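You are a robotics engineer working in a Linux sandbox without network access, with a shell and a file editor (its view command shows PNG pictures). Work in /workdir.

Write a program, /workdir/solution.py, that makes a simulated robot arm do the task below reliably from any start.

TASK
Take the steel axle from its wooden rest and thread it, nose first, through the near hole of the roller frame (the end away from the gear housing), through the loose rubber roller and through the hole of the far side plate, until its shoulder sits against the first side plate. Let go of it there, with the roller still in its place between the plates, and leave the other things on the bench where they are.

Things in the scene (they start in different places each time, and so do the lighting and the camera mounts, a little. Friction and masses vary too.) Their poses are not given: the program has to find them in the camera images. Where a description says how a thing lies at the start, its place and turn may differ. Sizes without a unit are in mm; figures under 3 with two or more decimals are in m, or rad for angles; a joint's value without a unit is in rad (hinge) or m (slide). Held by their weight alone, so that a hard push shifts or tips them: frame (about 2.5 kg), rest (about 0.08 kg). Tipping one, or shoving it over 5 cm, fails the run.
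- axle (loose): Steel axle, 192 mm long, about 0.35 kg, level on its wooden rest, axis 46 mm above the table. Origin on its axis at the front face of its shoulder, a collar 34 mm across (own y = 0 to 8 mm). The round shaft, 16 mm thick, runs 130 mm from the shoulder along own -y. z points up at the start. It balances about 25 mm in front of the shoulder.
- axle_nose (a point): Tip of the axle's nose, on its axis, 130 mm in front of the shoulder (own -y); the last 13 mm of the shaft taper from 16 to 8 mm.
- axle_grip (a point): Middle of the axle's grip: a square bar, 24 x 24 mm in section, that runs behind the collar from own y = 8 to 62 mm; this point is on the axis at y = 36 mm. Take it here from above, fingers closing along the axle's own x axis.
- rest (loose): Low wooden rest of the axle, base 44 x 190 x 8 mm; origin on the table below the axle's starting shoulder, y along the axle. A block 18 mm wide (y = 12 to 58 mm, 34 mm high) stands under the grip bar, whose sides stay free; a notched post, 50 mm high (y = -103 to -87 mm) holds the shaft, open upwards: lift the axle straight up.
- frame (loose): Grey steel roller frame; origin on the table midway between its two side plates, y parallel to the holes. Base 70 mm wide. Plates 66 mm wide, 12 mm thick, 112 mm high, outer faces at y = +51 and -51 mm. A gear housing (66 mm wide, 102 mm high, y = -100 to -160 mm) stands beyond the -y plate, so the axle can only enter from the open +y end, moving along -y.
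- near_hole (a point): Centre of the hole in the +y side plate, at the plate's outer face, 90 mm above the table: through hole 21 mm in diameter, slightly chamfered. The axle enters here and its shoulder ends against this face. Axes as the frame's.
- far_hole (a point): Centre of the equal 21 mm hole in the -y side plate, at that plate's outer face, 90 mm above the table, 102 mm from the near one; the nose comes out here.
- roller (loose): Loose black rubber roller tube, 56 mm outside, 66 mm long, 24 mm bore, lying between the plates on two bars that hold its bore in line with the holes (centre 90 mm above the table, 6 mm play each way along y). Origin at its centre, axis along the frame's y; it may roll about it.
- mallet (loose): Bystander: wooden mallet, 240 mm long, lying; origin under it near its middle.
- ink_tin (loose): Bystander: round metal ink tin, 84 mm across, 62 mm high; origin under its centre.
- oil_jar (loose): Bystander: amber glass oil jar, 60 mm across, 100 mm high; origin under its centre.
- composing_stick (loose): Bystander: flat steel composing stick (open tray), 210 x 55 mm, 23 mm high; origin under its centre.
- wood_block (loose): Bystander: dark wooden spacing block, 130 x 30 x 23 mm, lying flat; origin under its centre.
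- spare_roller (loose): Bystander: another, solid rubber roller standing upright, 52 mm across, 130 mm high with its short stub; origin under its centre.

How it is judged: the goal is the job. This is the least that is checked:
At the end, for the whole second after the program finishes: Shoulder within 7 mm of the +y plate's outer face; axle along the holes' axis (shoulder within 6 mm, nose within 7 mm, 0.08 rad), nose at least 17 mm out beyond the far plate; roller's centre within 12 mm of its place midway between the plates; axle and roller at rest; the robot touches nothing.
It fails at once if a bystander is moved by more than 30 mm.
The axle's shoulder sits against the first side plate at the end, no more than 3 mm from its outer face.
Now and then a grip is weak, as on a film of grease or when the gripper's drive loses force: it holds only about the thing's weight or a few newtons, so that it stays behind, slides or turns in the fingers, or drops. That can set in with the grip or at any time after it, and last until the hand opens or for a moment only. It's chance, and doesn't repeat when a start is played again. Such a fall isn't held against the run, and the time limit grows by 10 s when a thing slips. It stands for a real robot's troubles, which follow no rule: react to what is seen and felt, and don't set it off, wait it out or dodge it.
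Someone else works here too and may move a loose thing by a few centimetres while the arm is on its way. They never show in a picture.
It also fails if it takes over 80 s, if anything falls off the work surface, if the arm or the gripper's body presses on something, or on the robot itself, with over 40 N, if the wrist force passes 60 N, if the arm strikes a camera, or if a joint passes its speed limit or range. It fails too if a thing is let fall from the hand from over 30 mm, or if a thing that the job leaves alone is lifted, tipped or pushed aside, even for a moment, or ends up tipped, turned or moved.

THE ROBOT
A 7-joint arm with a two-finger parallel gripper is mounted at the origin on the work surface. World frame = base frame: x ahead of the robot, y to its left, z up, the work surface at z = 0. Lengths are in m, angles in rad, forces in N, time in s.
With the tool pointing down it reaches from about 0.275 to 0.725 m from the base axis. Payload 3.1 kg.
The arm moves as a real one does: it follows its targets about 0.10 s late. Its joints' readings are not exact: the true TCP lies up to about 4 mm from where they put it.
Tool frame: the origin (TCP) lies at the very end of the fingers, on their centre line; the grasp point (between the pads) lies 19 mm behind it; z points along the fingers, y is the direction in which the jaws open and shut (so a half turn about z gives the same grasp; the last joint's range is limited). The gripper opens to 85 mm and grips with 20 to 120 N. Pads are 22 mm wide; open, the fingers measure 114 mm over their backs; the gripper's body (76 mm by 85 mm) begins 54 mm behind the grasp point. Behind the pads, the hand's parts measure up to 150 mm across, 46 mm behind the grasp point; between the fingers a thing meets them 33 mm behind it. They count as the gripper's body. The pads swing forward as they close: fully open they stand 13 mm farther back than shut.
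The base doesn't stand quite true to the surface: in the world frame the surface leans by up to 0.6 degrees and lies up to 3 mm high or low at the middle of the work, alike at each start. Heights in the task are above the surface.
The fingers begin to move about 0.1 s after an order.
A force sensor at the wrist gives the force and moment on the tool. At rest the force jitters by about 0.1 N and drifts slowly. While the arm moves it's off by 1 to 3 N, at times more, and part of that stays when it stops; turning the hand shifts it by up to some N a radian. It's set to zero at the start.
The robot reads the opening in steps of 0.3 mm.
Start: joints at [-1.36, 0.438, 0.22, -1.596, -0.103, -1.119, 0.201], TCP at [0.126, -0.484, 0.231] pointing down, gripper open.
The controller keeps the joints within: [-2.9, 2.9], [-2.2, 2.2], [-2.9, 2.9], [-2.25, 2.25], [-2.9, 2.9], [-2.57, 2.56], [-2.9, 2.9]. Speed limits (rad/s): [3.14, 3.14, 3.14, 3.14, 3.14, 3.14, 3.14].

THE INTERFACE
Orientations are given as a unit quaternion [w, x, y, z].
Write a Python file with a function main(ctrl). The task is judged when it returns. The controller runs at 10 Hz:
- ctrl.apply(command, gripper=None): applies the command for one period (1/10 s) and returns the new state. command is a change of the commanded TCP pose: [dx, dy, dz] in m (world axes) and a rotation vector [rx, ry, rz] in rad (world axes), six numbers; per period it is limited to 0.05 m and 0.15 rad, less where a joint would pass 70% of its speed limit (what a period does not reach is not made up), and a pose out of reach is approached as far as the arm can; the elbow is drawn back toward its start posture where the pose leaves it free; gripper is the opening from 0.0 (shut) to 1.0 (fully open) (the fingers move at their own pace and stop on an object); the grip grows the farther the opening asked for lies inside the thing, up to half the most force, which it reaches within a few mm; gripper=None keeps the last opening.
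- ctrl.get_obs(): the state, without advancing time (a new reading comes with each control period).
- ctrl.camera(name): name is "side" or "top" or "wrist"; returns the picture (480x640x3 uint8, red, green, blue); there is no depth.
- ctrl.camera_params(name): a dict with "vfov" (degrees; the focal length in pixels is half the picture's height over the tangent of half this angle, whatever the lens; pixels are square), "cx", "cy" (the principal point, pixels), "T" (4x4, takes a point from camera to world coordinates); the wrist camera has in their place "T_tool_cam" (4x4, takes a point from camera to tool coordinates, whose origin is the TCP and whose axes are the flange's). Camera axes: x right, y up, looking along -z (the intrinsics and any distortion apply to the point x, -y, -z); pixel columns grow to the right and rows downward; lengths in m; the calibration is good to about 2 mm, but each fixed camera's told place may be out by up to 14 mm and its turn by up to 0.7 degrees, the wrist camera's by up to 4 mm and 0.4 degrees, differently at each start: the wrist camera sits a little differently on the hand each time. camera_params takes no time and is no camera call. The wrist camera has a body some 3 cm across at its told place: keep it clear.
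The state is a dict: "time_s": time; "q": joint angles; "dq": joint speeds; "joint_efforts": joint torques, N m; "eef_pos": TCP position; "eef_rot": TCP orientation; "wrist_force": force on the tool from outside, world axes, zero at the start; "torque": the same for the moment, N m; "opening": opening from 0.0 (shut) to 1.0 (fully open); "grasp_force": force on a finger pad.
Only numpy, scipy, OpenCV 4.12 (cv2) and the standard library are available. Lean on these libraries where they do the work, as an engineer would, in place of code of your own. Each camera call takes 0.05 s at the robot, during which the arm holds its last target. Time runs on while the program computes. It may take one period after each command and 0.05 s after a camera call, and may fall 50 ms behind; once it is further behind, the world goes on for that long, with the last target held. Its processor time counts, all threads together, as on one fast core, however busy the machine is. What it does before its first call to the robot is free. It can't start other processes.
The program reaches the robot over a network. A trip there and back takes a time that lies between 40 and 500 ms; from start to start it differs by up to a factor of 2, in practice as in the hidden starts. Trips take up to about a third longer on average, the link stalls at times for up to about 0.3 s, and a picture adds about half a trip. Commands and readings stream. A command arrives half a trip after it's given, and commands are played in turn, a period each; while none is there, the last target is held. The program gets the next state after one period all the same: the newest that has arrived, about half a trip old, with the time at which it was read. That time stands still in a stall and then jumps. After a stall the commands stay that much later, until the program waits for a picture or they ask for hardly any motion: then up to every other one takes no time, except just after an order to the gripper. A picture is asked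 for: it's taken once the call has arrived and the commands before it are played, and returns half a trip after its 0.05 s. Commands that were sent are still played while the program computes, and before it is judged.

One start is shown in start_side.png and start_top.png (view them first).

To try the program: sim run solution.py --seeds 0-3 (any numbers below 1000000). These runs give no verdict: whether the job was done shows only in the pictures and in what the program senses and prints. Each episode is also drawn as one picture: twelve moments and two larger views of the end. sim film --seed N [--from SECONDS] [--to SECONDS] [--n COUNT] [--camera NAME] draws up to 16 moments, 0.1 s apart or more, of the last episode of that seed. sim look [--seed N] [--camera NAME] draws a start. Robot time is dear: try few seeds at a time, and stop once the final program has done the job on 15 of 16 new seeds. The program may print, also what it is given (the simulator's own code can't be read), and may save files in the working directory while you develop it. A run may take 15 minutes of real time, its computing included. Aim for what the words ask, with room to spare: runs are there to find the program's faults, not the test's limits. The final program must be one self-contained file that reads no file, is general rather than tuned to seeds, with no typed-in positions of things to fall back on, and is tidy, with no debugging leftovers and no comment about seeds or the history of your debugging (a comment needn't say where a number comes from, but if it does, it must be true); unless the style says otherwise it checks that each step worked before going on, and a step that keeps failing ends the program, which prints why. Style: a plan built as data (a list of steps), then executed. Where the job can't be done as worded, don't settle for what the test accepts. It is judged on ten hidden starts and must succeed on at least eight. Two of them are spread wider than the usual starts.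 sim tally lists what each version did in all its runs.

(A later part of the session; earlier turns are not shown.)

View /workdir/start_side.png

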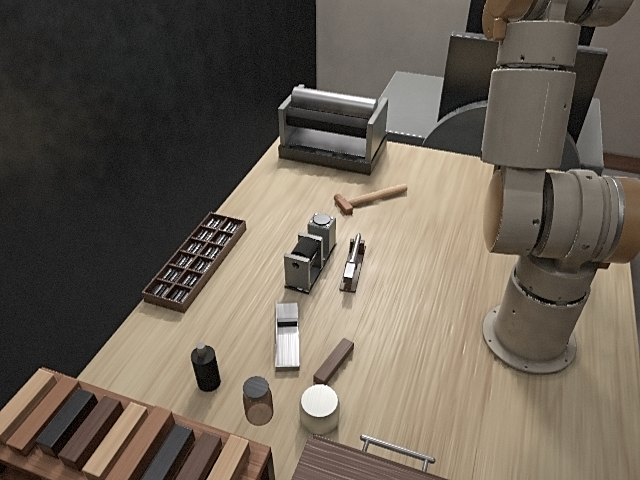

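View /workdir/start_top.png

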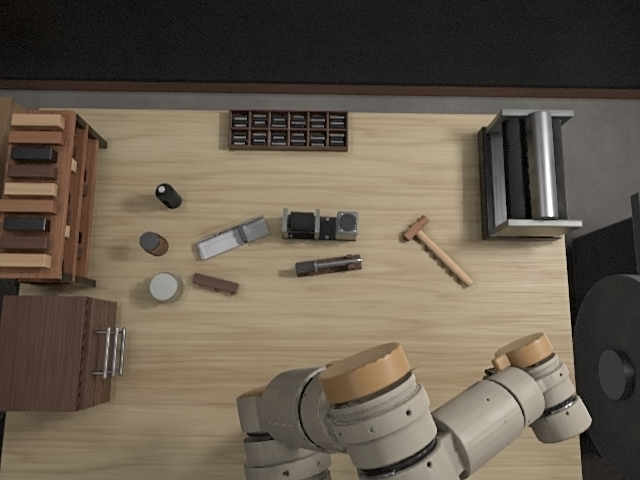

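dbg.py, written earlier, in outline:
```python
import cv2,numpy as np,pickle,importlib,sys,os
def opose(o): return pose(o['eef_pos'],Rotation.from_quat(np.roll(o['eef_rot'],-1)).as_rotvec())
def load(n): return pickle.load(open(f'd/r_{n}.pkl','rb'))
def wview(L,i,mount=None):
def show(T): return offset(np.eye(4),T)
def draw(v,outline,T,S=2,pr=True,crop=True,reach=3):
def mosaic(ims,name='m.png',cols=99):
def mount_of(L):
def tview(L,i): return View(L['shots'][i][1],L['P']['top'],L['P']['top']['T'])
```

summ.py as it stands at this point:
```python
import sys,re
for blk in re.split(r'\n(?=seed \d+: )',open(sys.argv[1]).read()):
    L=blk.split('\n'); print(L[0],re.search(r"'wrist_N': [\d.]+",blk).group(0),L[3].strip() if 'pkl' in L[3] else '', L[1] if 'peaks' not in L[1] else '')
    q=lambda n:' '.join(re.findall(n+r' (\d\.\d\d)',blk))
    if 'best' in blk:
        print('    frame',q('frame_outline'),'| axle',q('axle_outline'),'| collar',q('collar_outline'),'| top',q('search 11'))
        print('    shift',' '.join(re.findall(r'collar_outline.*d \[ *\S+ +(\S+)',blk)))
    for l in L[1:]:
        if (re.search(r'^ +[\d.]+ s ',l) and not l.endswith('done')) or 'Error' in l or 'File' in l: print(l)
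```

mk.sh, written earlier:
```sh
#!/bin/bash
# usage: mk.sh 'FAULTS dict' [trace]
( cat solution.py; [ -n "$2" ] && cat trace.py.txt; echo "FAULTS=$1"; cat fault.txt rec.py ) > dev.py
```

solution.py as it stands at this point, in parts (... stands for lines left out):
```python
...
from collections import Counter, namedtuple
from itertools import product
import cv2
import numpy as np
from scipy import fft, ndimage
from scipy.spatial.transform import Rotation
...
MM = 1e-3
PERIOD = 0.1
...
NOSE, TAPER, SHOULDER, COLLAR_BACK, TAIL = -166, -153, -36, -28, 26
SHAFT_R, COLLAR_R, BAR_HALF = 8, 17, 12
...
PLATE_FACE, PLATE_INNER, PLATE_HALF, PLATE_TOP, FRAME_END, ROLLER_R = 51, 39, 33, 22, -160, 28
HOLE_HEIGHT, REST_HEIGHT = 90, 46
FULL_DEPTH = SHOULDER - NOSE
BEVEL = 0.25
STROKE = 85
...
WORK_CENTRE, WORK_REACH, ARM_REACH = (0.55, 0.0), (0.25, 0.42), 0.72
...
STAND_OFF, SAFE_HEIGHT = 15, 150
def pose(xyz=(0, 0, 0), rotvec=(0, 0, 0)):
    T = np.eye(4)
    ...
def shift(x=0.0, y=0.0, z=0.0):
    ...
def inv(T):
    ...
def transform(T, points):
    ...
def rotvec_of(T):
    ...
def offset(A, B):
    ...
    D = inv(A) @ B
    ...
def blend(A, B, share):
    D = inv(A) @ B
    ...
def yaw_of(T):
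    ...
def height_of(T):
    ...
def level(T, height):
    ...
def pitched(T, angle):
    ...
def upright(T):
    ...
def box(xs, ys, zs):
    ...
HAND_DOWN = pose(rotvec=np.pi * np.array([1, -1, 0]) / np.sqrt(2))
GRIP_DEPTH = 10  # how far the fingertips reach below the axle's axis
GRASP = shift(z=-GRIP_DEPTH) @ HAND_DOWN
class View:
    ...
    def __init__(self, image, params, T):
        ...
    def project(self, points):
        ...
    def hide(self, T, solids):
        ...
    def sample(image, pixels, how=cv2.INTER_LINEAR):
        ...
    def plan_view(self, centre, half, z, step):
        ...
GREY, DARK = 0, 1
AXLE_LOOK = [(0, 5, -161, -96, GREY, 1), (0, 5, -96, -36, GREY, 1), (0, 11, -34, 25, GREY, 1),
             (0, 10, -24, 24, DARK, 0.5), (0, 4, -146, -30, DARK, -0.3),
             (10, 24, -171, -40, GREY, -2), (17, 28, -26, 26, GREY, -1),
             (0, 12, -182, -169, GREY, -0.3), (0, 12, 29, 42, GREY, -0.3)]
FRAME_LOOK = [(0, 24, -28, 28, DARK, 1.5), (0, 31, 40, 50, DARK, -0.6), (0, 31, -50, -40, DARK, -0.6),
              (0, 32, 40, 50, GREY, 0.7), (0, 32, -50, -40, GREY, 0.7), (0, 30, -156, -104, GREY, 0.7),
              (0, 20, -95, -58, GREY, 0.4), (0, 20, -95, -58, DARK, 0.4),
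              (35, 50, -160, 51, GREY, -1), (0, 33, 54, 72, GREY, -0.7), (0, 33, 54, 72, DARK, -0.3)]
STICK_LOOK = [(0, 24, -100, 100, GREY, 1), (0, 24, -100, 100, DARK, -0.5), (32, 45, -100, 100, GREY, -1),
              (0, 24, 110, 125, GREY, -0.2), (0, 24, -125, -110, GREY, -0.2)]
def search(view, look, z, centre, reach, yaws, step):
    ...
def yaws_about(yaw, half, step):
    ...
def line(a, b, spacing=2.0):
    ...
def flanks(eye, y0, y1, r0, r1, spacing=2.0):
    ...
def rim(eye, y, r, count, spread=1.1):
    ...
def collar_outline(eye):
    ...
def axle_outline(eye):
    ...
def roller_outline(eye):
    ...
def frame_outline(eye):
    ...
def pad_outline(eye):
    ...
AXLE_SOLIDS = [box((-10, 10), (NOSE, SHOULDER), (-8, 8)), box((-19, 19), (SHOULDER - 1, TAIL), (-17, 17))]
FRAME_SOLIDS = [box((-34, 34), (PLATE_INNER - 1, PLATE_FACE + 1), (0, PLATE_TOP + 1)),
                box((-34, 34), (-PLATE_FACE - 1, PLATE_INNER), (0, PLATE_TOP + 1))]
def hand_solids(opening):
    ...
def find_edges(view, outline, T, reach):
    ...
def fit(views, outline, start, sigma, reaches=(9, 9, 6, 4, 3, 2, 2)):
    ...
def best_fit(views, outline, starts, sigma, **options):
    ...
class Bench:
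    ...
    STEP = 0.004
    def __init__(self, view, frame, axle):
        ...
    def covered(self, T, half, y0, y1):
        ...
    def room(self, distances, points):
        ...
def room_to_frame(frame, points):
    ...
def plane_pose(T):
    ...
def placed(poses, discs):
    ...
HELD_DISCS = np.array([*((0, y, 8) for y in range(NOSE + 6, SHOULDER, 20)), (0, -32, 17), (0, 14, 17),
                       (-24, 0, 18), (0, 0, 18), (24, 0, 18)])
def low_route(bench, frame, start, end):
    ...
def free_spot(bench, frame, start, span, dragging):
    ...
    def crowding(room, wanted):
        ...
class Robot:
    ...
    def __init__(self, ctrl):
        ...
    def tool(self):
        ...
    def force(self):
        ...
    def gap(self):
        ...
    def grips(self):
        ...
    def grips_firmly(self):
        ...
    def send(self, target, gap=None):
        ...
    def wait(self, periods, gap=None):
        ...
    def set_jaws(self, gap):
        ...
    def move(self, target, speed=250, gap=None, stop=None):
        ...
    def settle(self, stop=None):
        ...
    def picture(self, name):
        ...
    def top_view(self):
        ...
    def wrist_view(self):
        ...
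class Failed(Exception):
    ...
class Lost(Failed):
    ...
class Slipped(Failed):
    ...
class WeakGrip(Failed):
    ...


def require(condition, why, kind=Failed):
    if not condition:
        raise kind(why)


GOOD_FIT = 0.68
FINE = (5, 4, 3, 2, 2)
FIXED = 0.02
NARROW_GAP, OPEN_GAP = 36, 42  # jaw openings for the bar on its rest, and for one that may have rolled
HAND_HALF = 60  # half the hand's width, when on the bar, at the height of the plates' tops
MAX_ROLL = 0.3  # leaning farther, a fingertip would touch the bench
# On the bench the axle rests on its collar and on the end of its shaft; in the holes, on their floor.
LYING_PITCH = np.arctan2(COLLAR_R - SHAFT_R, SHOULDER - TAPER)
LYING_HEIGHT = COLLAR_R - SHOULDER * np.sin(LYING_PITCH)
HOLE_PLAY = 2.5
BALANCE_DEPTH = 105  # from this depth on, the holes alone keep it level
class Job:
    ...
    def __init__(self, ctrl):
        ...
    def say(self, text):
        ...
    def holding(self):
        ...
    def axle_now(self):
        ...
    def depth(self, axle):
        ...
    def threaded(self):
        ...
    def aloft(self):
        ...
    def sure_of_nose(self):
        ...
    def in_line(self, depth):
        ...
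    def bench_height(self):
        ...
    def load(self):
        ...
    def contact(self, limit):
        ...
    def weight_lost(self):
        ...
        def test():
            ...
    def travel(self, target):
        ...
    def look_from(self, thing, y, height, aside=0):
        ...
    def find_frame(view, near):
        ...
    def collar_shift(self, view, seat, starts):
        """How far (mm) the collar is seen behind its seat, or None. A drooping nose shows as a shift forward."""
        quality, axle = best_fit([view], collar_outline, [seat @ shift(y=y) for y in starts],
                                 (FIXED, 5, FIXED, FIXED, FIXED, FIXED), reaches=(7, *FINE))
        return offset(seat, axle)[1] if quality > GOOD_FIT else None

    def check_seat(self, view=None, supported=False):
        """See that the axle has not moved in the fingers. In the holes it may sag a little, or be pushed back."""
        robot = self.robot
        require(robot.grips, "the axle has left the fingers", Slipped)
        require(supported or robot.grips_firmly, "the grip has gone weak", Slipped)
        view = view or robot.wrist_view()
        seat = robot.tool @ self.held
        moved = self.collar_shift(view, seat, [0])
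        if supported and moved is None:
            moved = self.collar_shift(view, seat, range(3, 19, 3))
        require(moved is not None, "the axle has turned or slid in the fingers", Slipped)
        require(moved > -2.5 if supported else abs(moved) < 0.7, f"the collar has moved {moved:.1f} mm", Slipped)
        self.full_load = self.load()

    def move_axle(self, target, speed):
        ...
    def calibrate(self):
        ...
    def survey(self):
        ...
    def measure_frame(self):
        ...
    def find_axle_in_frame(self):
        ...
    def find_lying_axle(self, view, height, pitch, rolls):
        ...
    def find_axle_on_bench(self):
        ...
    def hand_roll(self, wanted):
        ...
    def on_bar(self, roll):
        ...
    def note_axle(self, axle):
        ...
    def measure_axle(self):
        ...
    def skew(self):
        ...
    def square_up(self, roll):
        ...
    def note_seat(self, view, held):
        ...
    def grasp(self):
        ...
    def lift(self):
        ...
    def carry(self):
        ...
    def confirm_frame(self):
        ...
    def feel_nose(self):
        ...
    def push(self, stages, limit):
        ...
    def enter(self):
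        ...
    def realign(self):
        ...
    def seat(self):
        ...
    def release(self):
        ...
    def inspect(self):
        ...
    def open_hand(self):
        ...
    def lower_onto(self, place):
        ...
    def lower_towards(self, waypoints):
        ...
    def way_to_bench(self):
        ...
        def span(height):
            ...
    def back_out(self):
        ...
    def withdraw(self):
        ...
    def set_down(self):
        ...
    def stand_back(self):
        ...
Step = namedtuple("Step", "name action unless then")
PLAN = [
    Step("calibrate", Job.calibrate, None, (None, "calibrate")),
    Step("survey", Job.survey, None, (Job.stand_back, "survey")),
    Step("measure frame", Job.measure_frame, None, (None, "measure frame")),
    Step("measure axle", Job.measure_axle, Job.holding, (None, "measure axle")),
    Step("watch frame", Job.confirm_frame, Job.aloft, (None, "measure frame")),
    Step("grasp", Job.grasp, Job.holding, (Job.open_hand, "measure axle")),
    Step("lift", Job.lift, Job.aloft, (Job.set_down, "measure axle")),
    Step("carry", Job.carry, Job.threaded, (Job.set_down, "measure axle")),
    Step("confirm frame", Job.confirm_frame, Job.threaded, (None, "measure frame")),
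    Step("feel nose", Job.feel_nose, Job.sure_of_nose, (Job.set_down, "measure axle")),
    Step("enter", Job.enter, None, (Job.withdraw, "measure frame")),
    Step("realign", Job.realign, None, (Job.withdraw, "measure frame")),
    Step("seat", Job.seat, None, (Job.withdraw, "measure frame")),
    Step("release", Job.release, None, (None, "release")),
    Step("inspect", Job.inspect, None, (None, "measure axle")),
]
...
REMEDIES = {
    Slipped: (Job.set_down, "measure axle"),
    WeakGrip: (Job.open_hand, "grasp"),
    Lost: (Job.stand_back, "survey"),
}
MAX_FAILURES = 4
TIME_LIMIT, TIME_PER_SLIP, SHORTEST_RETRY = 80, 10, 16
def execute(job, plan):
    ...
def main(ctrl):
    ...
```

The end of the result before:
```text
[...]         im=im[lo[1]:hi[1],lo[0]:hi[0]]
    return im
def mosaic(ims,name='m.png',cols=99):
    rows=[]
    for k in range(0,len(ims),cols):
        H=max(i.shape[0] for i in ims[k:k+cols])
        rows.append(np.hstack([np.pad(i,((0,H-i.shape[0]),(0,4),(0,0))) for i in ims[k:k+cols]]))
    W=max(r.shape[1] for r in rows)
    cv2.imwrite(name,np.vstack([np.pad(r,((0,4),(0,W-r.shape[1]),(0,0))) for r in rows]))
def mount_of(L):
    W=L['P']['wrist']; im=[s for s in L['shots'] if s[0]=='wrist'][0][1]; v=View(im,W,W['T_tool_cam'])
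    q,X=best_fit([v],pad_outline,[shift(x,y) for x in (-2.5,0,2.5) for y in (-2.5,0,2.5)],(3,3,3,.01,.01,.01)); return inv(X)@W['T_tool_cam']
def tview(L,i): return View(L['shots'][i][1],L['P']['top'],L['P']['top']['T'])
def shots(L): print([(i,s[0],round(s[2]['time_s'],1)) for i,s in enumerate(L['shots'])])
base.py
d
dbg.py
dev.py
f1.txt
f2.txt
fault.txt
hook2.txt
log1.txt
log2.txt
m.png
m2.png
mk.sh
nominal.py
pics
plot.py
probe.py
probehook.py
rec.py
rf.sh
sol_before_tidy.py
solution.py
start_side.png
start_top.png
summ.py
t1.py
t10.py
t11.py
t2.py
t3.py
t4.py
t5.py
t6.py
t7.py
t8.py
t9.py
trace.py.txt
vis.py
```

```bash
cd /workdir && cat trace.py.txt fault.txt rec.py; ls -la d | wc -l; ./mk.sh "{}" 1; sim run dev.py --seeds 106 > log1.txt 2>&1; grep -n "collar\|pkl\| s  " log1.txt | head -70
```

```text

_fit,_best,_depth=fit,best_fit,[0]
def fit(views,outline,start,sigma,*a,**k):
    q,T=_fit(views,outline,start,sigma,*a,**k)
    if not _depth[0]: print('        fit',outline.__name__,'%.2f'%q,offset(np.eye(4),T),'d',offset(start,T))
    return q,T
def best_fit(views,outline,starts,sigma,**k):
    _depth[0]=1; q,T=_best(views,outline,starts,sigma,**k); _depth[0]=0
    print('        best',outline.__name__,'%.2f'%q,offset(np.eye(4),T),'d',offset(starts[0],T)); return q,T
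_search=search
def search(v,look,*a):
    s,T=_search(v,look,*a); print('        search',len(look),'%.2f'%s,offset(np.eye(4),T)); return s,T

_Job=Job
class Job(_Job):
    def __init__(s,ctrl):
        import hashlib
        P=ctrl.camera_params('top'); key=hashlib.md5(str(P['vfov']).encode()+P['T'].tobytes()).hexdigest()[:5]
        s.fault=FAULTS.get(key); s.count=None; s.mode=None; s.g=23.9; job=s
        print('FAULT',s.fault)
        class C:
            def __getattr__(c,n): return getattr(ctrl,n)
            def apply(c,cmd,g=None):
                if job.count is not None:
                    job.count-=1
                    if job.count<0: job.count=None; job.mode=job.fault[2]; job.n=0; job.say('FAULT sets in')
                if job.mode and g: job.mode=None
                if job.mode in('weak','moment'):
                    job.n+=1; f=ctrl.get_obs()['grasp_force']
                    if job.n in (6,20): print('          gf %.1f gap %.2f g %.2f'%(f,ctrl.get_obs()['opening']*85,job.g))
                    g=job.fault[3]/85
                    if job.mode=='moment' and job.n>job.fault[4]: g=0; job.mode=None
                if job.mode=='drop':
                    job.n+=1; g=.42
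                    if job.n>4: g=0; job.mode=None
                return ctrl.apply(cmd,g)
        super().__init__(C())
    def say(s,t):
        super().say(t)
        if s.fault and t==s.fault[0]+': done' and not hasattr(s,'fired'):
            s.fired=1; print('FAULT sets')
            if s.fault[2]=='frame': s.frame=s.frame@shift(*s.fault[3])
            elif s.fault[2]=='top': s.frame=s.frame@shift(*s.fault[3]); s.frame_from_top=s.frame_from_top@shift(*s.fault[3])
            elif s.fault[2]=='both': s.frame=s.frame@shift(*s.fault[3]); s.frame_from_top=s.frame_from_top@shift(*s.fault[3]); s.axle=s.axle@shift(*s.fault[4])@pose(rotvec=(0,0,.2))
            elif s.fault[2]=='short': s.push=lambda st,l: (_Job.push(s,[(116,20)],l) if len(st)==2 else s.__delattr__('push'))
            else: s.count=s.fault[1]

_main=main
def main(ctrl):
    import pickle,hashlib
    np.set_printoptions(precision=2,suppress=True,linewidth=200)
    L={'P':{n:ctrl.camera_params(n) for n in ('top','side','wrist')},'log':[],'shots':[]}
    name='d/r_'+hashlib.md5(str(L['P']['top']['vfov']).encode()+L['P']['top']['T'].tobytes()).hexdigest()[:5]+'.pkl'
    print(name)
    class C:
        def get_obs(s): return ctrl.get_obs()
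        def camera_params(s,n): return ctrl.camera_params(n)
        def camera(s,n):
            im=ctrl.camera(n); L['shots'].append((n,im,ctrl.get_obs())); return im
        def apply(s,c,g=None):
            o=ctrl.apply(c,g); L['log'].append((np.array(c),g,o)); return o
    try: _main(C())
    finally: pickle.dump(L,open(name,'wb'))
24
4:    d/r_1a558.pkl
7:      0.3 s  calibrate: done
12:      0.7 s  survey: done
16:      6.5 s  measure frame: done
20:     10.1 s  measure axle: done
22:     10.5 s  watch frame: done
23:            best collar_outline 0.93 [555.12 -45.47  41.13  -0.01  -0.04 -19.55] d [-0.   2.5 -0.   0.  -0.  -0. ]
24:     13.6 s  grasp: done
25:            best collar_outline 0.87 [554.81 -44.18  52.61   0.05   0.02 -19.47] d [-0.  -0.1 -0.   0.   0.  -0. ]
26:     15.3 s  lift: done
27:            best collar_outline 0.63 [637.89  86.17  85.42  -0.05   0.09  -0.71] d [ 0.   -0.15  0.    0.    0.    0.  ]
28:     18.2 s  carry: the axle has turned or slid in the fingers
36:     29.7 s  measure axle: done
38:     30.1 s  watch frame: done
39:            best collar_outline 0.90 [638.07 107.16  15.65   4.4   -0.03  -0.41] d [-0.    2.95 -0.    0.   -0.   -0.  ]
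40:     33.2 s  grasp: done
41:            best collar_outline 0.63 [637.89 105.78  27.16   4.42   0.    -0.39] d [-0.   -2.03 -0.    0.    0.   -0.  ]
42:     34.4 s  lift: the axle has turned or slid in the fingers
50:     44.6 s  measure axle: done
52:     45.0 s  watch frame: done
53:            best collar_outline 0.93 [638.35 107.27  15.28   4.41  -0.05  -0.27] d [-0.    2.78  0.    0.   -0.   -0.  ]
54:     48.0 s  grasp: done
55:            best collar_outline 0.87 [638.13 108.01  26.95   4.49  -0.03  -0.28] d [-0.   -0.21 -0.    0.   -0.   -0.  ]
56:     50.0 s  lift: done
57:            best collar_outline 0.63 [638.51  85.82  86.11  -0.09  -0.02  -0.72] d [-0.   -0.24 -0.    0.    0.   -0.  ]
58:     51.5 s  carry: the axle has turned or slid in the fingers
66:     62.4 s  measure axle: done
68:     62.8 s  watch frame: done
69:            best collar_outline 0.97 [638.22 107.81  15.81   4.39  -0.06  -0.32] d [-0.    2.88 -0.    0.   -0.   -0.  ]
70:     65.8 s  grasp: done
71:            best collar_outline 0.77 [637.98 108.52  27.5    4.47  -0.03  -0.33] d [-0.   -0.17 -0.    0.    0.   -0.  ]
72:     67.8 s  lift: done
73:            best collar_outline 0.63 [638.49  85.97  86.07  -0.08  -0.02  -0.72] d [-0.   -0.22 -0.    0.   -0.   -0.  ]
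74:     69.2 s  carry: the axle has turned or slid in the fingers
82:     80.4 s  measure axle: done
84:     80.7 s  watch frame: done
85:            best collar_outline 0.97 [638.03 108.49  15.75   4.4   -0.03  -0.15] d [-0.   2.7 -0.   0.  -0.  -0. ]
86:     83.9 s  grasp: done
87:            best collar_outline 0.70 [637.85 109.33  27.44   4.49  -0.01  -0.16] d [-0.   -0.15 -0.    0.    0.   -0.  ]
88:     85.8 s  lift: done
89:            best collar_outline 0.63 [638.46  86.02  86.03  -0.07  -0.01  -0.72] d [-0.   -0.19 -0.    0.    0.   -0.  ]
90:     87.3 s  carry: the axle has turned or slid in the fingers
91:     87.3 s  giving up, because 'carry' keeps failing
```

```bash
cd /workdir && cat > t12.py <<'E'
from dbg import *
import glob
ims=[];D=[]
for f in sorted(glob.glob('d/r_*.pkl')):
    k=f[4:9]; L=load(k)
    try: m=mount_of(L)
    except Exception as e: print(k,e); continue
    for i,(n,im,o) in enumerate(L['shots']):
        if n=='wrist' and 20<o['opening']*85<30 and o['grasp_force']>0.2:
            v=wview(L,i,m); D.append((k,i,im,o,m,L['P']['wrist']))
            seat=v.tool@inv(GRASP)
            q,T=best_fit([v],collar_outline,[seat@shift(y=y) for y in (-3,0,3,6)],(FIXED,5,FIXED,FIXED,FIXED,FIXED),reaches=(7,*FINE))
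            c=v.project(transform(seat,[(0,-0.012,0.012)]))[0].astype(int)
            crop=cv2.resize(im[max(c[1]-150,0):c[1]+150,c[0]-80:c[0]+80,::-1],(112,210))
            cv2.putText(crop,'%s %d'%(k[:3],i),(0,12),0,.4,(0,0,255)); cv2.putText(crop,'%.2f %.1f'%(q,offset(seat,T)[1]),(0,26),0,.4,(255,0,0))
            ims.append(crop)
print(len(ims)); pickle.dump(D,open('held.pkl','wb')); mosaic(ims,cols=16)
L=load('1a558'); shots(L); m=mount_of(L)
ims=[]
for k,i,im,o,m,W in D:
    if k=='1a558' and len(ims)<6:
        v=wview(L,i,m); ims.append(draw(v,axle_outline,v.tool@inv(GRASP)@shift(y=2.5),S=3,pr=False,crop=False)[450:1350,450:950])
mosaic(ims,'m2.png',3)
E
python3 t12.py
```

View /workdir/m.png

View /workdir/m2.png

```text
128
[(0, 'wrist', 0.3), (1, 'top', 0.7), (2, 'wrist', 4.7), (3, 'wrist', 6.5), (4, 'wrist', 8.3), (5, 'wrist', 10.1), (6, 'top', 10.5), (7, 'wrist', 13.6), (8, 'wrist', 14.8), (9, 'wrist', 18.2), (10, 'wrist', 24.7), (11, 'wrist', 26.7), (12, 'wrist', 29.7), (13, 'top', 30.1), (14, 'wrist', 33.2), (15, 'wrist', 34.4), (16, 'wrist', 39.5), (17, 'wrist', 41.6), (18, 'wrist', 44.6), (19, 'top', 45.0), (20, 'wrist', 48.0), (21, 'wrist', 49.2), (22, 'wrist', 51.5), (23, 'wrist', 57.5), (24, 'wrist', 59.5), (25, 'wrist', 62.4), (26, 'top', 62.8), (27, 'wrist', 65.8), (28, 'wrist', 67.0), (29, 'wrist', 69.2), (30, 'wrist', 75.4), (31, 'wrist', 77.2), (32, 'wrist', 80.4), (33, 'top', 80.7), (34, 'wrist', 83.9), (35, 'wrist', 85.0), (36, 'wrist', 87.3)]
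```

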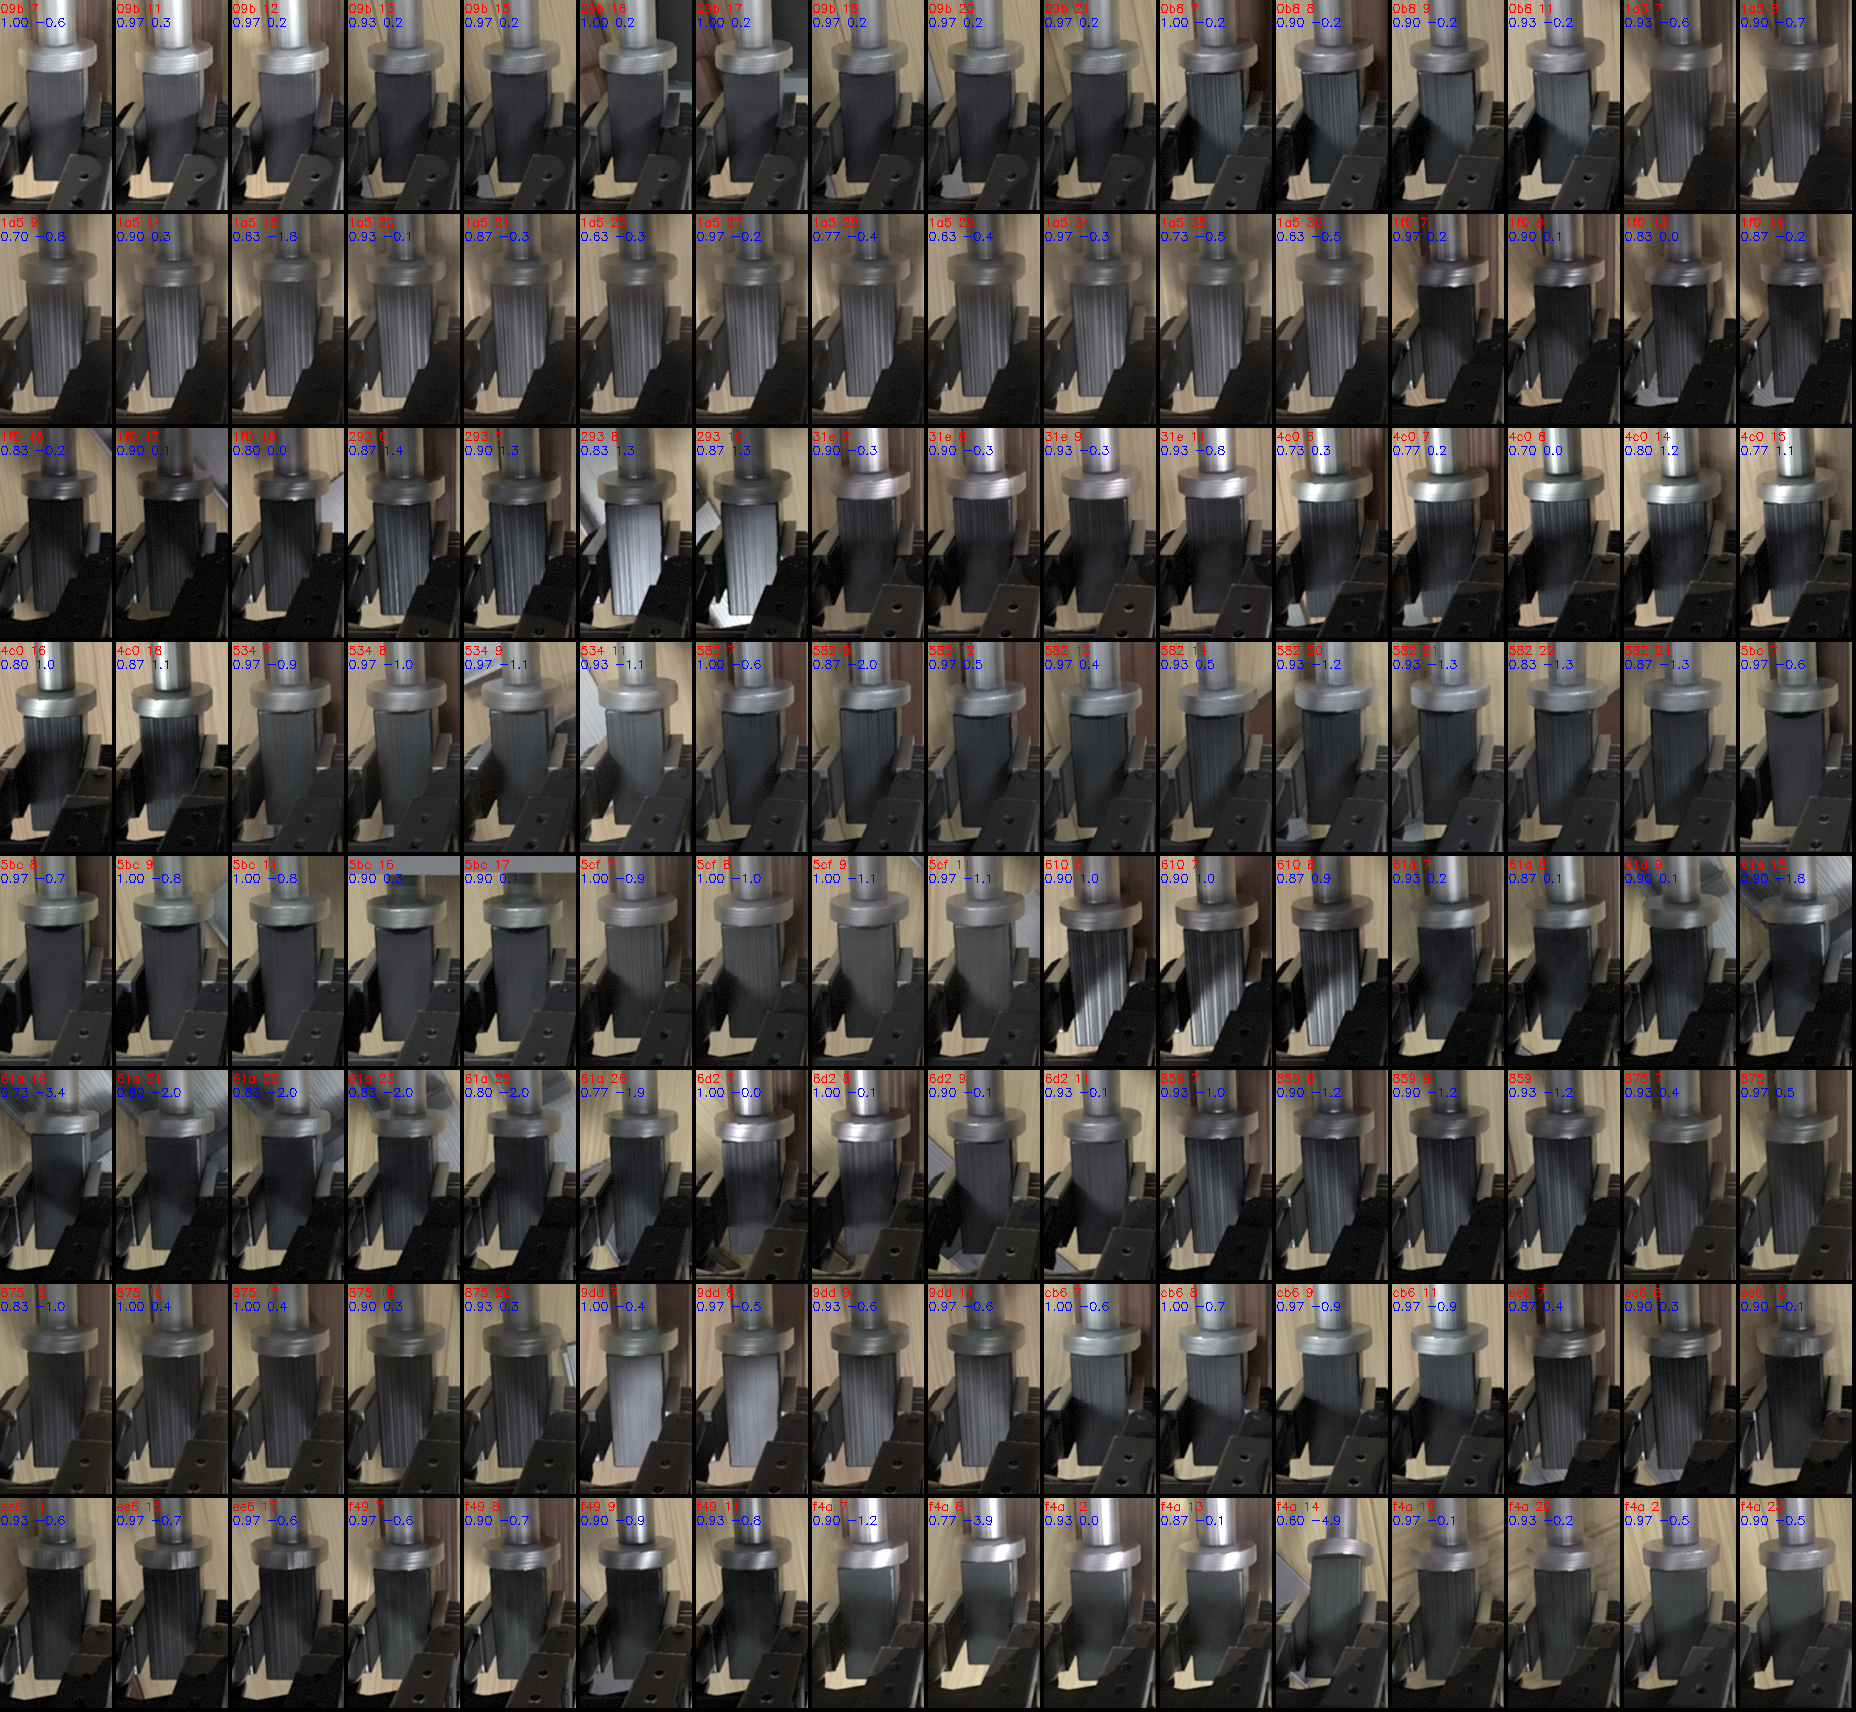

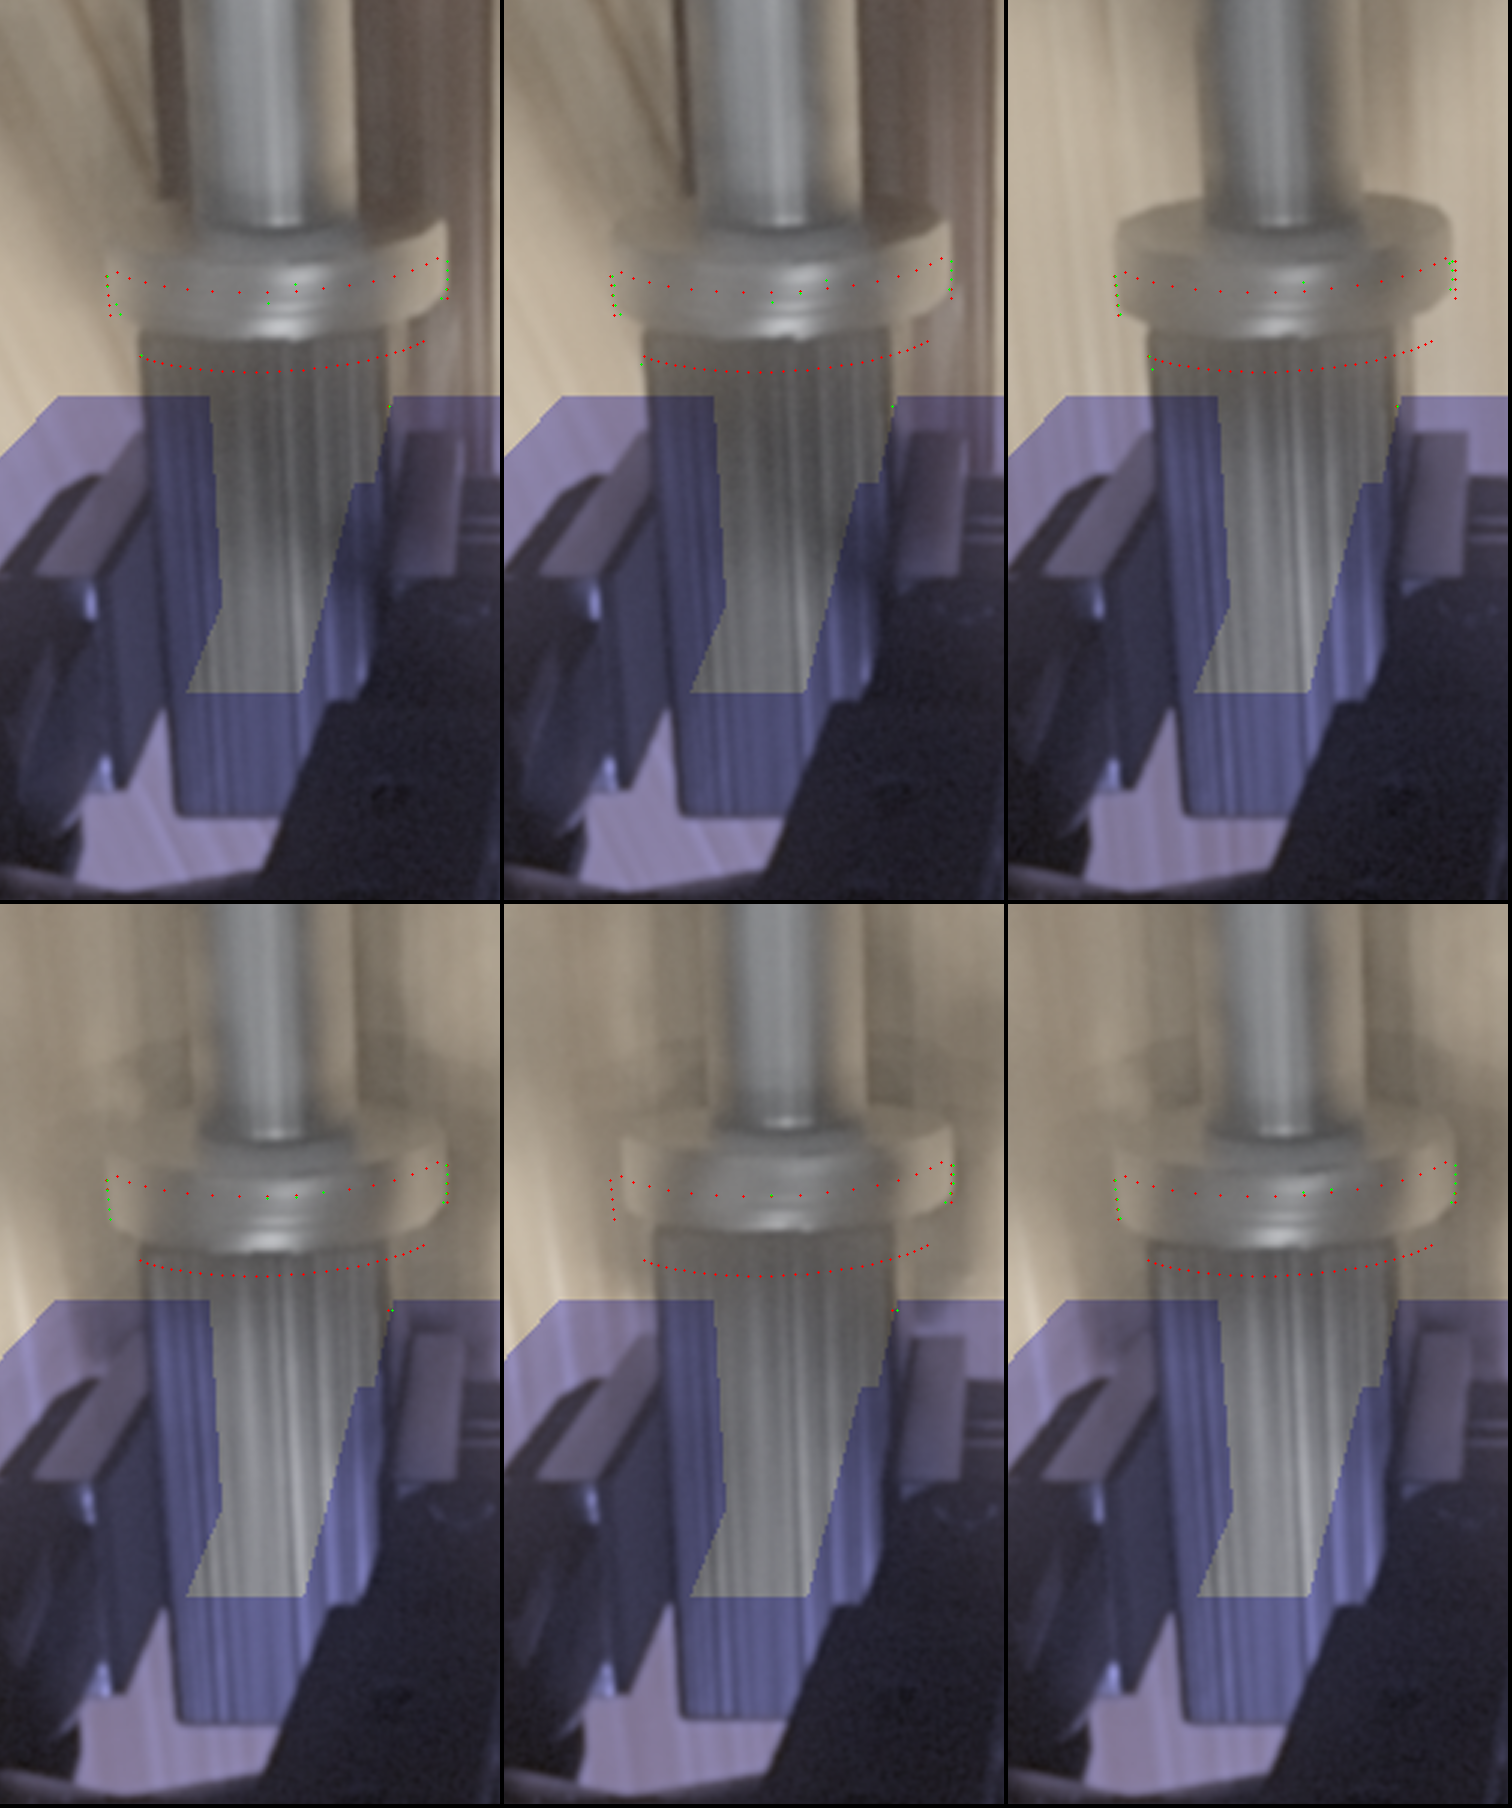

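```bash
cd /workdir && cat > t13.py <<'E'
from dbg import *
D=pickle.load(open('held.pkl','rb'))
sig=(FIXED,5,FIXED,FIXED,FIXED,FIXED)
def tail_outline(eye): return [line((-10,TAIL-BEVEL,BAR_HALF),(0,TAIL-BEVEL,BAR_HALF),0.4)]
Q=[];F=[];TQ=[]
for k,i,im,o,m,W in D:
    T=opose(o); v=View(im,W,T@m); seat=T@inv(GRASP)
    q,A=best_fit([v],collar_outline,[seat@shift(y=y) for y in (-3,0,3,6)],sig,reaches=(7,*FINE))
    qt,B=best_fit([v],tail_outline,[seat@shift(y=y) for y in (-3,0,3)],sig,reaches=(7,*FINE))
    print(k,i,'%.2f %5.1f | %.2f %5.1f'%(q,offset(seat,A)[1],qt,offset(seat,B)[1]))
    for d in [*np.arange(-14,-1.1,.5),*np.arange(1.5,14,.5)]:
        S=A@shift(y=d); q2,C=fit([v],collar_outline,S,sig,reaches=(7,*FINE))
        F.append((d,q2,offset(S,C)[1]))
F=np.array(F); np.save('F.npy',F)
for th in (.68,.55,.5,.45,.4,.3):
    bad=(F[:,1]>th)&(abs(F[:,2])<.7); print(th,bad.mean(),dict(zip(*np.unique(F[bad,0],return_counts=True))))
E
python3 t13.py | sed 's/np.float64//g;s/np.int64//g' | (head -128 | column -c 200; cat)
```

```bash
cd /workdir && python3 summ.py log1.txt | cut -c1-400 | head -3; cat > t14.py <<'E'
from dbg import *
import glob
for f in sorted(glob.glob('d/r_*.pkl')):
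    k=f[4:9]; L=load(k)
    class C:
        def get_obs(s): return L['shots'][0][2]
        def camera_params(s,n): return L['P'][n]
    Qs=[]
    W=L['P']['wrist']; v=View(L['shots'][0][1],W,W['T_tool_cam'])
    qp,X=best_fit([v],pad_outline,[shift(x,y) for x in (-2.5,0,2.5) for y in (-2.5,0,2.5)],(3,3,3,.02,.02,.02)); m=inv(X)@W['T_tool_cam']
    t=tview(L,1); yaws=yaws_about(0,180,5)
    s1,fr=search(t,FRAME_LOOK,.112,WORK_CENTRE,WORK_REACH,yaws,.005); s2,ax=search(t,AXLE_LOOK,.046,WORK_CENTRE,WORK_REACH,yaws,.004)
    v=wview(L,2,m); _,r=Job.find_frame(v,fr); sg=(10,10,5,FIXED,FIXED,5)
    q1,fr=best_fit([v],frame_outline,[level(r,90)@shift(x,y) for x,y in product((-2,2),(-5,0,5))],sg)
    q2,fr=fit([wview(L,3,m)],frame_outline,fr,sg)
    j=Job(C()); j.frame=fr; j.axle=ax
    q3,a=j.find_lying_axle(wview(L,4,m),46,0,[0])
    v=wview(L,5,m); v.hide(fr,FRAME_SOLIDS); q4,a=fit([v],axle_outline,a,(3,3,1,FIXED,FIXED,.3))
    print(k,'pads %.2f top %.2f %.2f frame %.2f %.2f axle %.2f %.2f  mean %d'%(qp,s1,s2,q1,q2,q3,q4,L['shots'][4][1].mean()))
E
python3 t14.py
```

```text
   3.8
f4aba 21 0.97  -0.5 | 0.40   4.9
f4aba 23 0.90  -0.5 | 0.48   4.8
0.68 0.030637254901960783 {(-8.0): (38), (-7.5): (70), (-7.0): (70), (-6.5): (18), (-6.0): (1), (1.5): (2), (2.0): (1)}
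0.55 0.04595588235294118 {(-10.5): (1), (-10.0): (1), (-9.5): (2), (-8.0): (57), (-7.5): (95), (-7.0): (96), (-6.5): (26), (-6.0): (4), (-3.5): (2), (-3.0): (2), (-2.5): (2), (1.5): (5), (2.0): (7)}
0.5 0.050091911764705885 {(-11.5): (1), (-11.0): (2), (-10.5): (3), (-10.0): (2), (-9.5): (2), (-8.0): (61), (-7.5): (100), (-7.0): (99), (-6.5): (27), (-6.0): (4), (-3.5): (3), (-3.0): (4), (-2.5): (4), (1.5): (6), (2.0): (9)}
0.45 0.059895833333333336 {(-11.5): (4), (-11.0): (9), (-10.5): (11), (-10.0): (4), (-9.5): (3), (-9.0): (1), (-8.5): (2), (-8.0): (66), (-7.5): (110), (-7.0): (109), (-6.5): (29), (-6.0): (5), (-4.5): (1), (-4.0): (1), (-3.5): (5), (-3.0): (6), (-2.5): (7), (-2.0): (1), (1.5): (6), (2.0): (11)}
0.4 0.06924019607843138 {(-14.0): (1), (-13.5): (1), (-11.5): (7), (-11.0): (18), (-10.5): (17), (-10.0): (13), (-9.5): (9), (-9.0): (6), (-8.5): (3), (-8.0): (68), (-7.5): (110), (-7.0): (110), (-6.5): (31), (-6.0): (5), (-5.0): (2), (-4.5): (5), (-4.0): (3), (-3.5): (7), (-3.0): (8), (-2.5): (10), (-2.0): (1), (1.5): (6), (2.0): (11)}
0.3 0.1254595588235294 {(-14.0): (1), (-13.5): (3), (-13.0): (4), (-12.5): (2), (-12.0): (1), (-11.5): (39), (-11.0): (63), (-10.5): (61), (-10.0): (51), (-9.5): (73), (-9.0): (26), (-8.5): (6), (-8.0): (69), (-7.5): (111), (-7.0): (117), (-6.5): (38), (-6.0): (11), (-5.5): (7), (-5.0): (9), (-4.5): (22), (-4.0): (15), (-3.5): (21), (-3.0): (21), (-2.5): (23), (-2.0): (4), (1.5): (6), (2.0): (14), (3.0): (1)}
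bash: column: command not found
```

```text
seed 106: ran (88.71 s, 3.02 s of it while the program computed) 'wrist_N': 9.02 d/r_1a558.pkl 
    frame 0.92 1.00 | axle 0.92 0.92 0.84 0.92 0.82 0.79 0.87 0.84 0.95 0.87 0.87 0.89 0.84 0.93 0.83 0.80 0.89 0.84 0.91 0.75 0.73 0.85 | collar 0.93 0.87 0.63 0.90 0.63 0.93 0.87 0.63 0.97 0.77 0.63 0.97 0.70 0.63 | top 0.84 0.86 0.86 0.81 0.81 0.82 0.82 0.82
    shift 2.5 -0.1 -0.15 2.95 -2.03 2.78 -0.21 -0.24 2.88 -0.17 -0.22 2.7 -0.15 -0.19
09bee pads 1.00 top 0.80 0.82 frame 0.95 1.00 axle 0.97 0.99  mean 121
0b866 pads 1.00 top 0.75 0.64 frame 0.97 0.99 axle 0.93 0.97  mean 103
1a558 pads 1.00 top 0.84 0.83 frame 0.92 1.00 axle 0.92 0.92  mean 115
1f075 pads 0.97 top 0.81 0.77 frame 0.92 0.95 axle 0.96 0.92  mean 108
2932a pads 1.00 top 0.88 0.71 frame 0.92 0.96 axle 0.97 0.99  mean 99
31e9d pads 1.00 top 0.75 0.72 frame 0.92 0.96 axle 0.97 0.97  mean 100
4c0ea pads 0.99 top 0.75 0.79 frame 0.97 0.99 axle 0.99 0.98  mean 105
53459 pads 0.99 top 0.74 0.64 frame 0.94 0.97 axle 0.94 0.95  mean 98
582c7 pads 1.00 top 0.85 0.81 frame 0.94 0.95 axle 0.95 0.97  mean 102
5bc30 pads 1.00 top 0.79 0.79 frame 0.83 0.96 axle 0.96 0.96  mean 99
5cfc9 pads 1.00 top 0.72 0.78 frame 0.93 0.99 axle 0.96 0.98  mean 101
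610c6 pads 1.00 top 0.80 0.64 frame 0.97 0.92 axle 0.89 1.00  mean 109
61a09 pads 1.00 top 0.78 0.82 frame 0.94 0.93 axle 0.92 0.97  mean 102
6d282 pads 1.00 top 0.75 0.80 frame 0.97 1.00 axle 0.99 0.93  mean 112
859cb pads 1.00 top 0.76 0.60 frame 0.94 0.96 axle 0.94 0.95  mean 101
875da pads 1.00 top 0.77 0.71 frame 0.99 0.96 axle 0.90 0.93  mean 106
9ddff pads 1.00 top 0.72 0.68 frame 0.99 0.99 axle 0.94 0.98  mean 107
cb68f pads 1.00 top 0.72 0.79 frame 0.97 1.00 axle 0.97 0.98  mean 111
ee6f4 pads 1.00 top 0.82 0.78 frame 0.99 0.99 axle 0.92 0.98  mean 94
f4921 pads 1.00 top 0.76 0.73 frame 0.97 0.96 axle 0.98 0.96  mean 103
f4aba pads 0.96 top 0.81 0.83 frame 0.94 0.99 axle 1.00 0.97  mean 112
```

```bash
cd /workdir && cat > t13.py <<'E'
from dbg import *
D=pickle.load(open('held.pkl','rb'))
sig=(FIXED,5,FIXED,FIXED,FIXED,FIXED)
R={}
for k,i,im,o,m,W in D:
    T=opose(o); v=View(im,W,T@m); seat=T@inv(GRASP)
    q,A=best_fit([v],collar_outline,[seat@shift(y=y) for y in (-3,0,3,6)],sig,reaches=(7,*FINE))
    if k=='f4aba' and i==14: continue
    for d in [-.3,0,.3,1.2,1.5,2,2.5,3,4,6,8,10]:
        S=A@shift(y=d)
        for name,st in (('single',(0,)),('two',(0,-2.5)),('three',(0,-2,-4))):
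            q2,C=best_fit([v],collar_outline,[S@shift(y=y) for y in st],sig,reaches=(7,*FINE))
            R.setdefault(name,[]).append((d,q2,offset(S,C)[1]))
for name,F in R.items():
    F=np.array(F)
    for th in (.68,.55,.45,.35):
        ok=(F[:,1]>th)&(abs(F[:,2])<.7); print(name,th,' '.join('%.1f:%d'%(d,ok[F[:,0]==d].sum()) for d in np.unique(F[:,0])))
    print(np.sort(F[F[:,0]==0,1])[:15])
E
python3 t13.py
```

```text
single 0.68 -0.3:122 0.0:121 0.3:121 1.2:0 1.5:2 2.0:1 2.5:0 3.0:0 4.0:0 6.0:0 8.0:0 10.0:0
single 0.55 -0.3:127 0.0:127 0.3:127 1.2:0 1.5:5 2.0:7 2.5:0 3.0:0 4.0:0 6.0:0 8.0:0 10.0:0
single 0.45 -0.3:127 0.0:127 0.3:127 1.2:0 1.5:6 2.0:11 2.5:0 3.0:0 4.0:0 6.0:0 8.0:0 10.0:0
single 0.35 -0.3:127 0.0:127 0.3:127 1.2:0 1.5:6 2.0:13 2.5:0 3.0:0 4.0:0 6.0:0 8.0:0 10.0:0
[0.63 0.63 0.63 0.67 0.67 0.67 0.73 0.73 0.73 0.77 0.77 0.77 0.77 0.77 0.77]
two 0.68 -0.3:122 0.0:121 0.3:121 1.2:0 1.5:0 2.0:0 2.5:0 3.0:0 4.0:0 6.0:0 8.0:0 10.0:0
two 0.55 -0.3:127 0.0:127 0.3:127 1.2:0 1.5:0 2.0:0 2.5:0 3.0:0 4.0:0 6.0:0 8.0:0 10.0:0
two 0.45 -0.3:127 0.0:127 0.3:127 1.2:0 1.5:0 2.0:0 2.5:0 3.0:0 4.0:0 6.0:0 8.0:0 10.0:0
two 0.35 -0.3:127 0.0:127 0.3:127 1.2:0 1.5:0 2.0:0 2.5:0 3.0:0 4.0:0 6.0:0 8.0:0 10.0:0
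[0.63 0.63 0.63 0.67 0.67 0.67 0.73 0.73 0.73 0.77 0.77 0.77 0.77 0.77 0.77]
three 0.68 -0.3:122 0.0:121 0.3:121 1.2:0 1.5:0 2.0:0 2.5:0 3.0:0 4.0:0 6.0:0 8.0:0 10.0:0
three 0.55 -0.3:127 0.0:127 0.3:127 1.2:0 1.5:0 2.0:0 2.5:0 3.0:0 4.0:0 6.0:0 8.0:0 10.0:0
three 0.45 -0.3:127 0.0:127 0.3:127 1.2:0 1.5:0 2.0:0 2.5:0 3.0:0 4.0:0 6.0:0 8.0:0 10.0:0
three 0.35 -0.3:127 0.0:127 0.3:127 1.2:0 1.5:0 2.0:0 2.5:0 3.0:0 4.0:0 6.0:0 8.0:0 10.0:0
[0.63 0.63 0.63 0.67 0.67 0.67 0.73 0.73 0.73 0.77 0.77 0.77 0.77 0.77 0.77]
```

```bash
cd /workdir && python3 - <<'E'
s=open('solution.py').read()
s=s.replace("""GOOD_FIT = 0.68
""","""GOOD_FIT = 0.68
FAINT_FIT = 0.42  # enough for the held collar, whose place is known and whose rim may be lost in reflections
""")
s=s.replace("return offset(seat, axle)[1] if quality > GOOD_FIT else None","return offset(seat, axle)[1] if quality > FAINT_FIT else None")
old="""        view = view or robot.wrist_view()
        seat = robot.tool @ self.held
        moved = self.collar_shift(view, seat, [0])
        if supported and moved is None:
            moved = self.collar_shift(view, seat, range(3, 19, 3))
"""
new="""        view = view or robot.wrist_view()
        moved = self.collar_shift(view, robot.tool @ self.held, np.arange(-2.5, 18 if supported else 1, 2.5))
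"""
assert old in s
s=s.replace(old,new)
open('solution.py','w').write(s)
E
./mk.sh "{}" 1; sim run dev.py --seeds 106 > log1.txt 2>&1; cat log1.txt | cut -c1-170
```

```text
seed 106: ran (35.35 s, 0.57 s of it while the program computed)
  peaks (forces smoothed over 0.04 s; joint_speed as a share of its limit): {'wrist_N': 7.95, 'joint_speed': 0.32}
  printed:
    d/r_1a558.pkl
    FAULT None
            best pad_outline 1.00 [ 1.59  0.18 -1.56  0.   -0.   -0.  ] d [ 4.09  2.68 -1.56  0.   -0.   -0.  ]
      0.3 s  calibrate: done
            search 11 0.84 [ 620. -155.  112.    0.    0.    0.]
            search 11 0.86 [ 620. -155.  112.    0.    0.    0.]
            search 9 0.83 [552. -60.  46.   0.   0. -20.]
            search 5 0.86 [534. 222.  20.   0.   0.  15.]
      0.7 s  survey: done
            search 11 0.86 [ 635.  -147.5  112.     0.     0.     0. ]
            best frame_outline 0.92 [ 636.07 -145.92   87.17   -0.     -0.     -0.47] d [ 3.07  6.58 -2.83 -0.   -0.   -0.47]
            fit frame_outline 1.00 [ 635.61 -145.05   85.79    0.     -0.     -0.73] d [-0.47  0.87 -1.38  0.   -0.   -0.27]
      6.4 s  measure frame: done
            search 9 0.81 [559.5  -40.    44.79   0.     0.   -20.  ]
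            best axle_outline 0.92 [556.8  -44.98  41.83   0.    -0.   -19.57] d [-0.83  4.39  0.03  0.   -0.    0.43]
            fit axle_outline 0.95 [555.25 -44.88  40.86   0.    -0.   -19.67] d [-1.5  -0.42 -0.96 -0.    0.   -0.11]
     10.1 s  measure axle: done
            search 11 0.81 [ 622.5 -157.5  112.     0.     0.    -1.5]
     10.5 s  watch frame: done
     13.8 s  grasp: the grip is weak
            best collar_outline 0.93 [555.37 -45.2   40.86  -0.    -0.03 -19.65] d [-0.    2.73 -0.    0.   -0.   -0.  ]
     16.3 s  grasp: done
            best collar_outline 0.83 [554.79 -44.44  52.44  -0.01   0.05 -19.58] d [-0.    2.45 -0.    0.    0.   -0.  ]
     18.0 s  lift: done
            best collar_outline 0.67 [637.96  86.1   85.4   -0.06   0.08  -0.73] d [-0.    2.43 -0.    0.   -0.   -0.  ]
     20.9 s  carry: done
            search 11 0.80 [ 620. -155.  112.    0.    0.    0.]
     21.3 s  confirm frame: done
     26.2 s  enter: done
            best collar_outline 0.70 [636.98 -12.8   85.9    0.02   0.02  -0.81] d [-0.    2.46 -0.    0.   -0.   -0.  ]
            fit frame_outline 1.00 [ 634.98 -144.92   86.46    0.     -0.     -0.76] d [-0.64  0.12  0.67  0.   -0.   -0.03]
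     26.9 s  realign: done
     30.8 s  seat: done
     31.4 s  release: done
            fit frame_outline 0.99 [ 636.11 -145.28   86.13    0.     -0.     -0.72] d [ 1.14 -0.34 -0.33  0.   -0.    0.04]
            fit roller_outline 1.00 [ 636.18 -145.28   85.74    0.     -0.     -0.59] d [ 0.07  0.   -0.39 -0.   -0.    0.13]
            best axle_outline 0.93 [637.63 -58.08  83.59   0.04   6.2   -0.6 ] d [ 0.34  0.21 -0.25  0.03 36.2   0.12]
     33.7 s  the shoulder is 0.2 mm from the plate
     33.7 s  inspect: done
seed 106 drawn, picture: /workdir/pics/film_58_106.png
1 run
```

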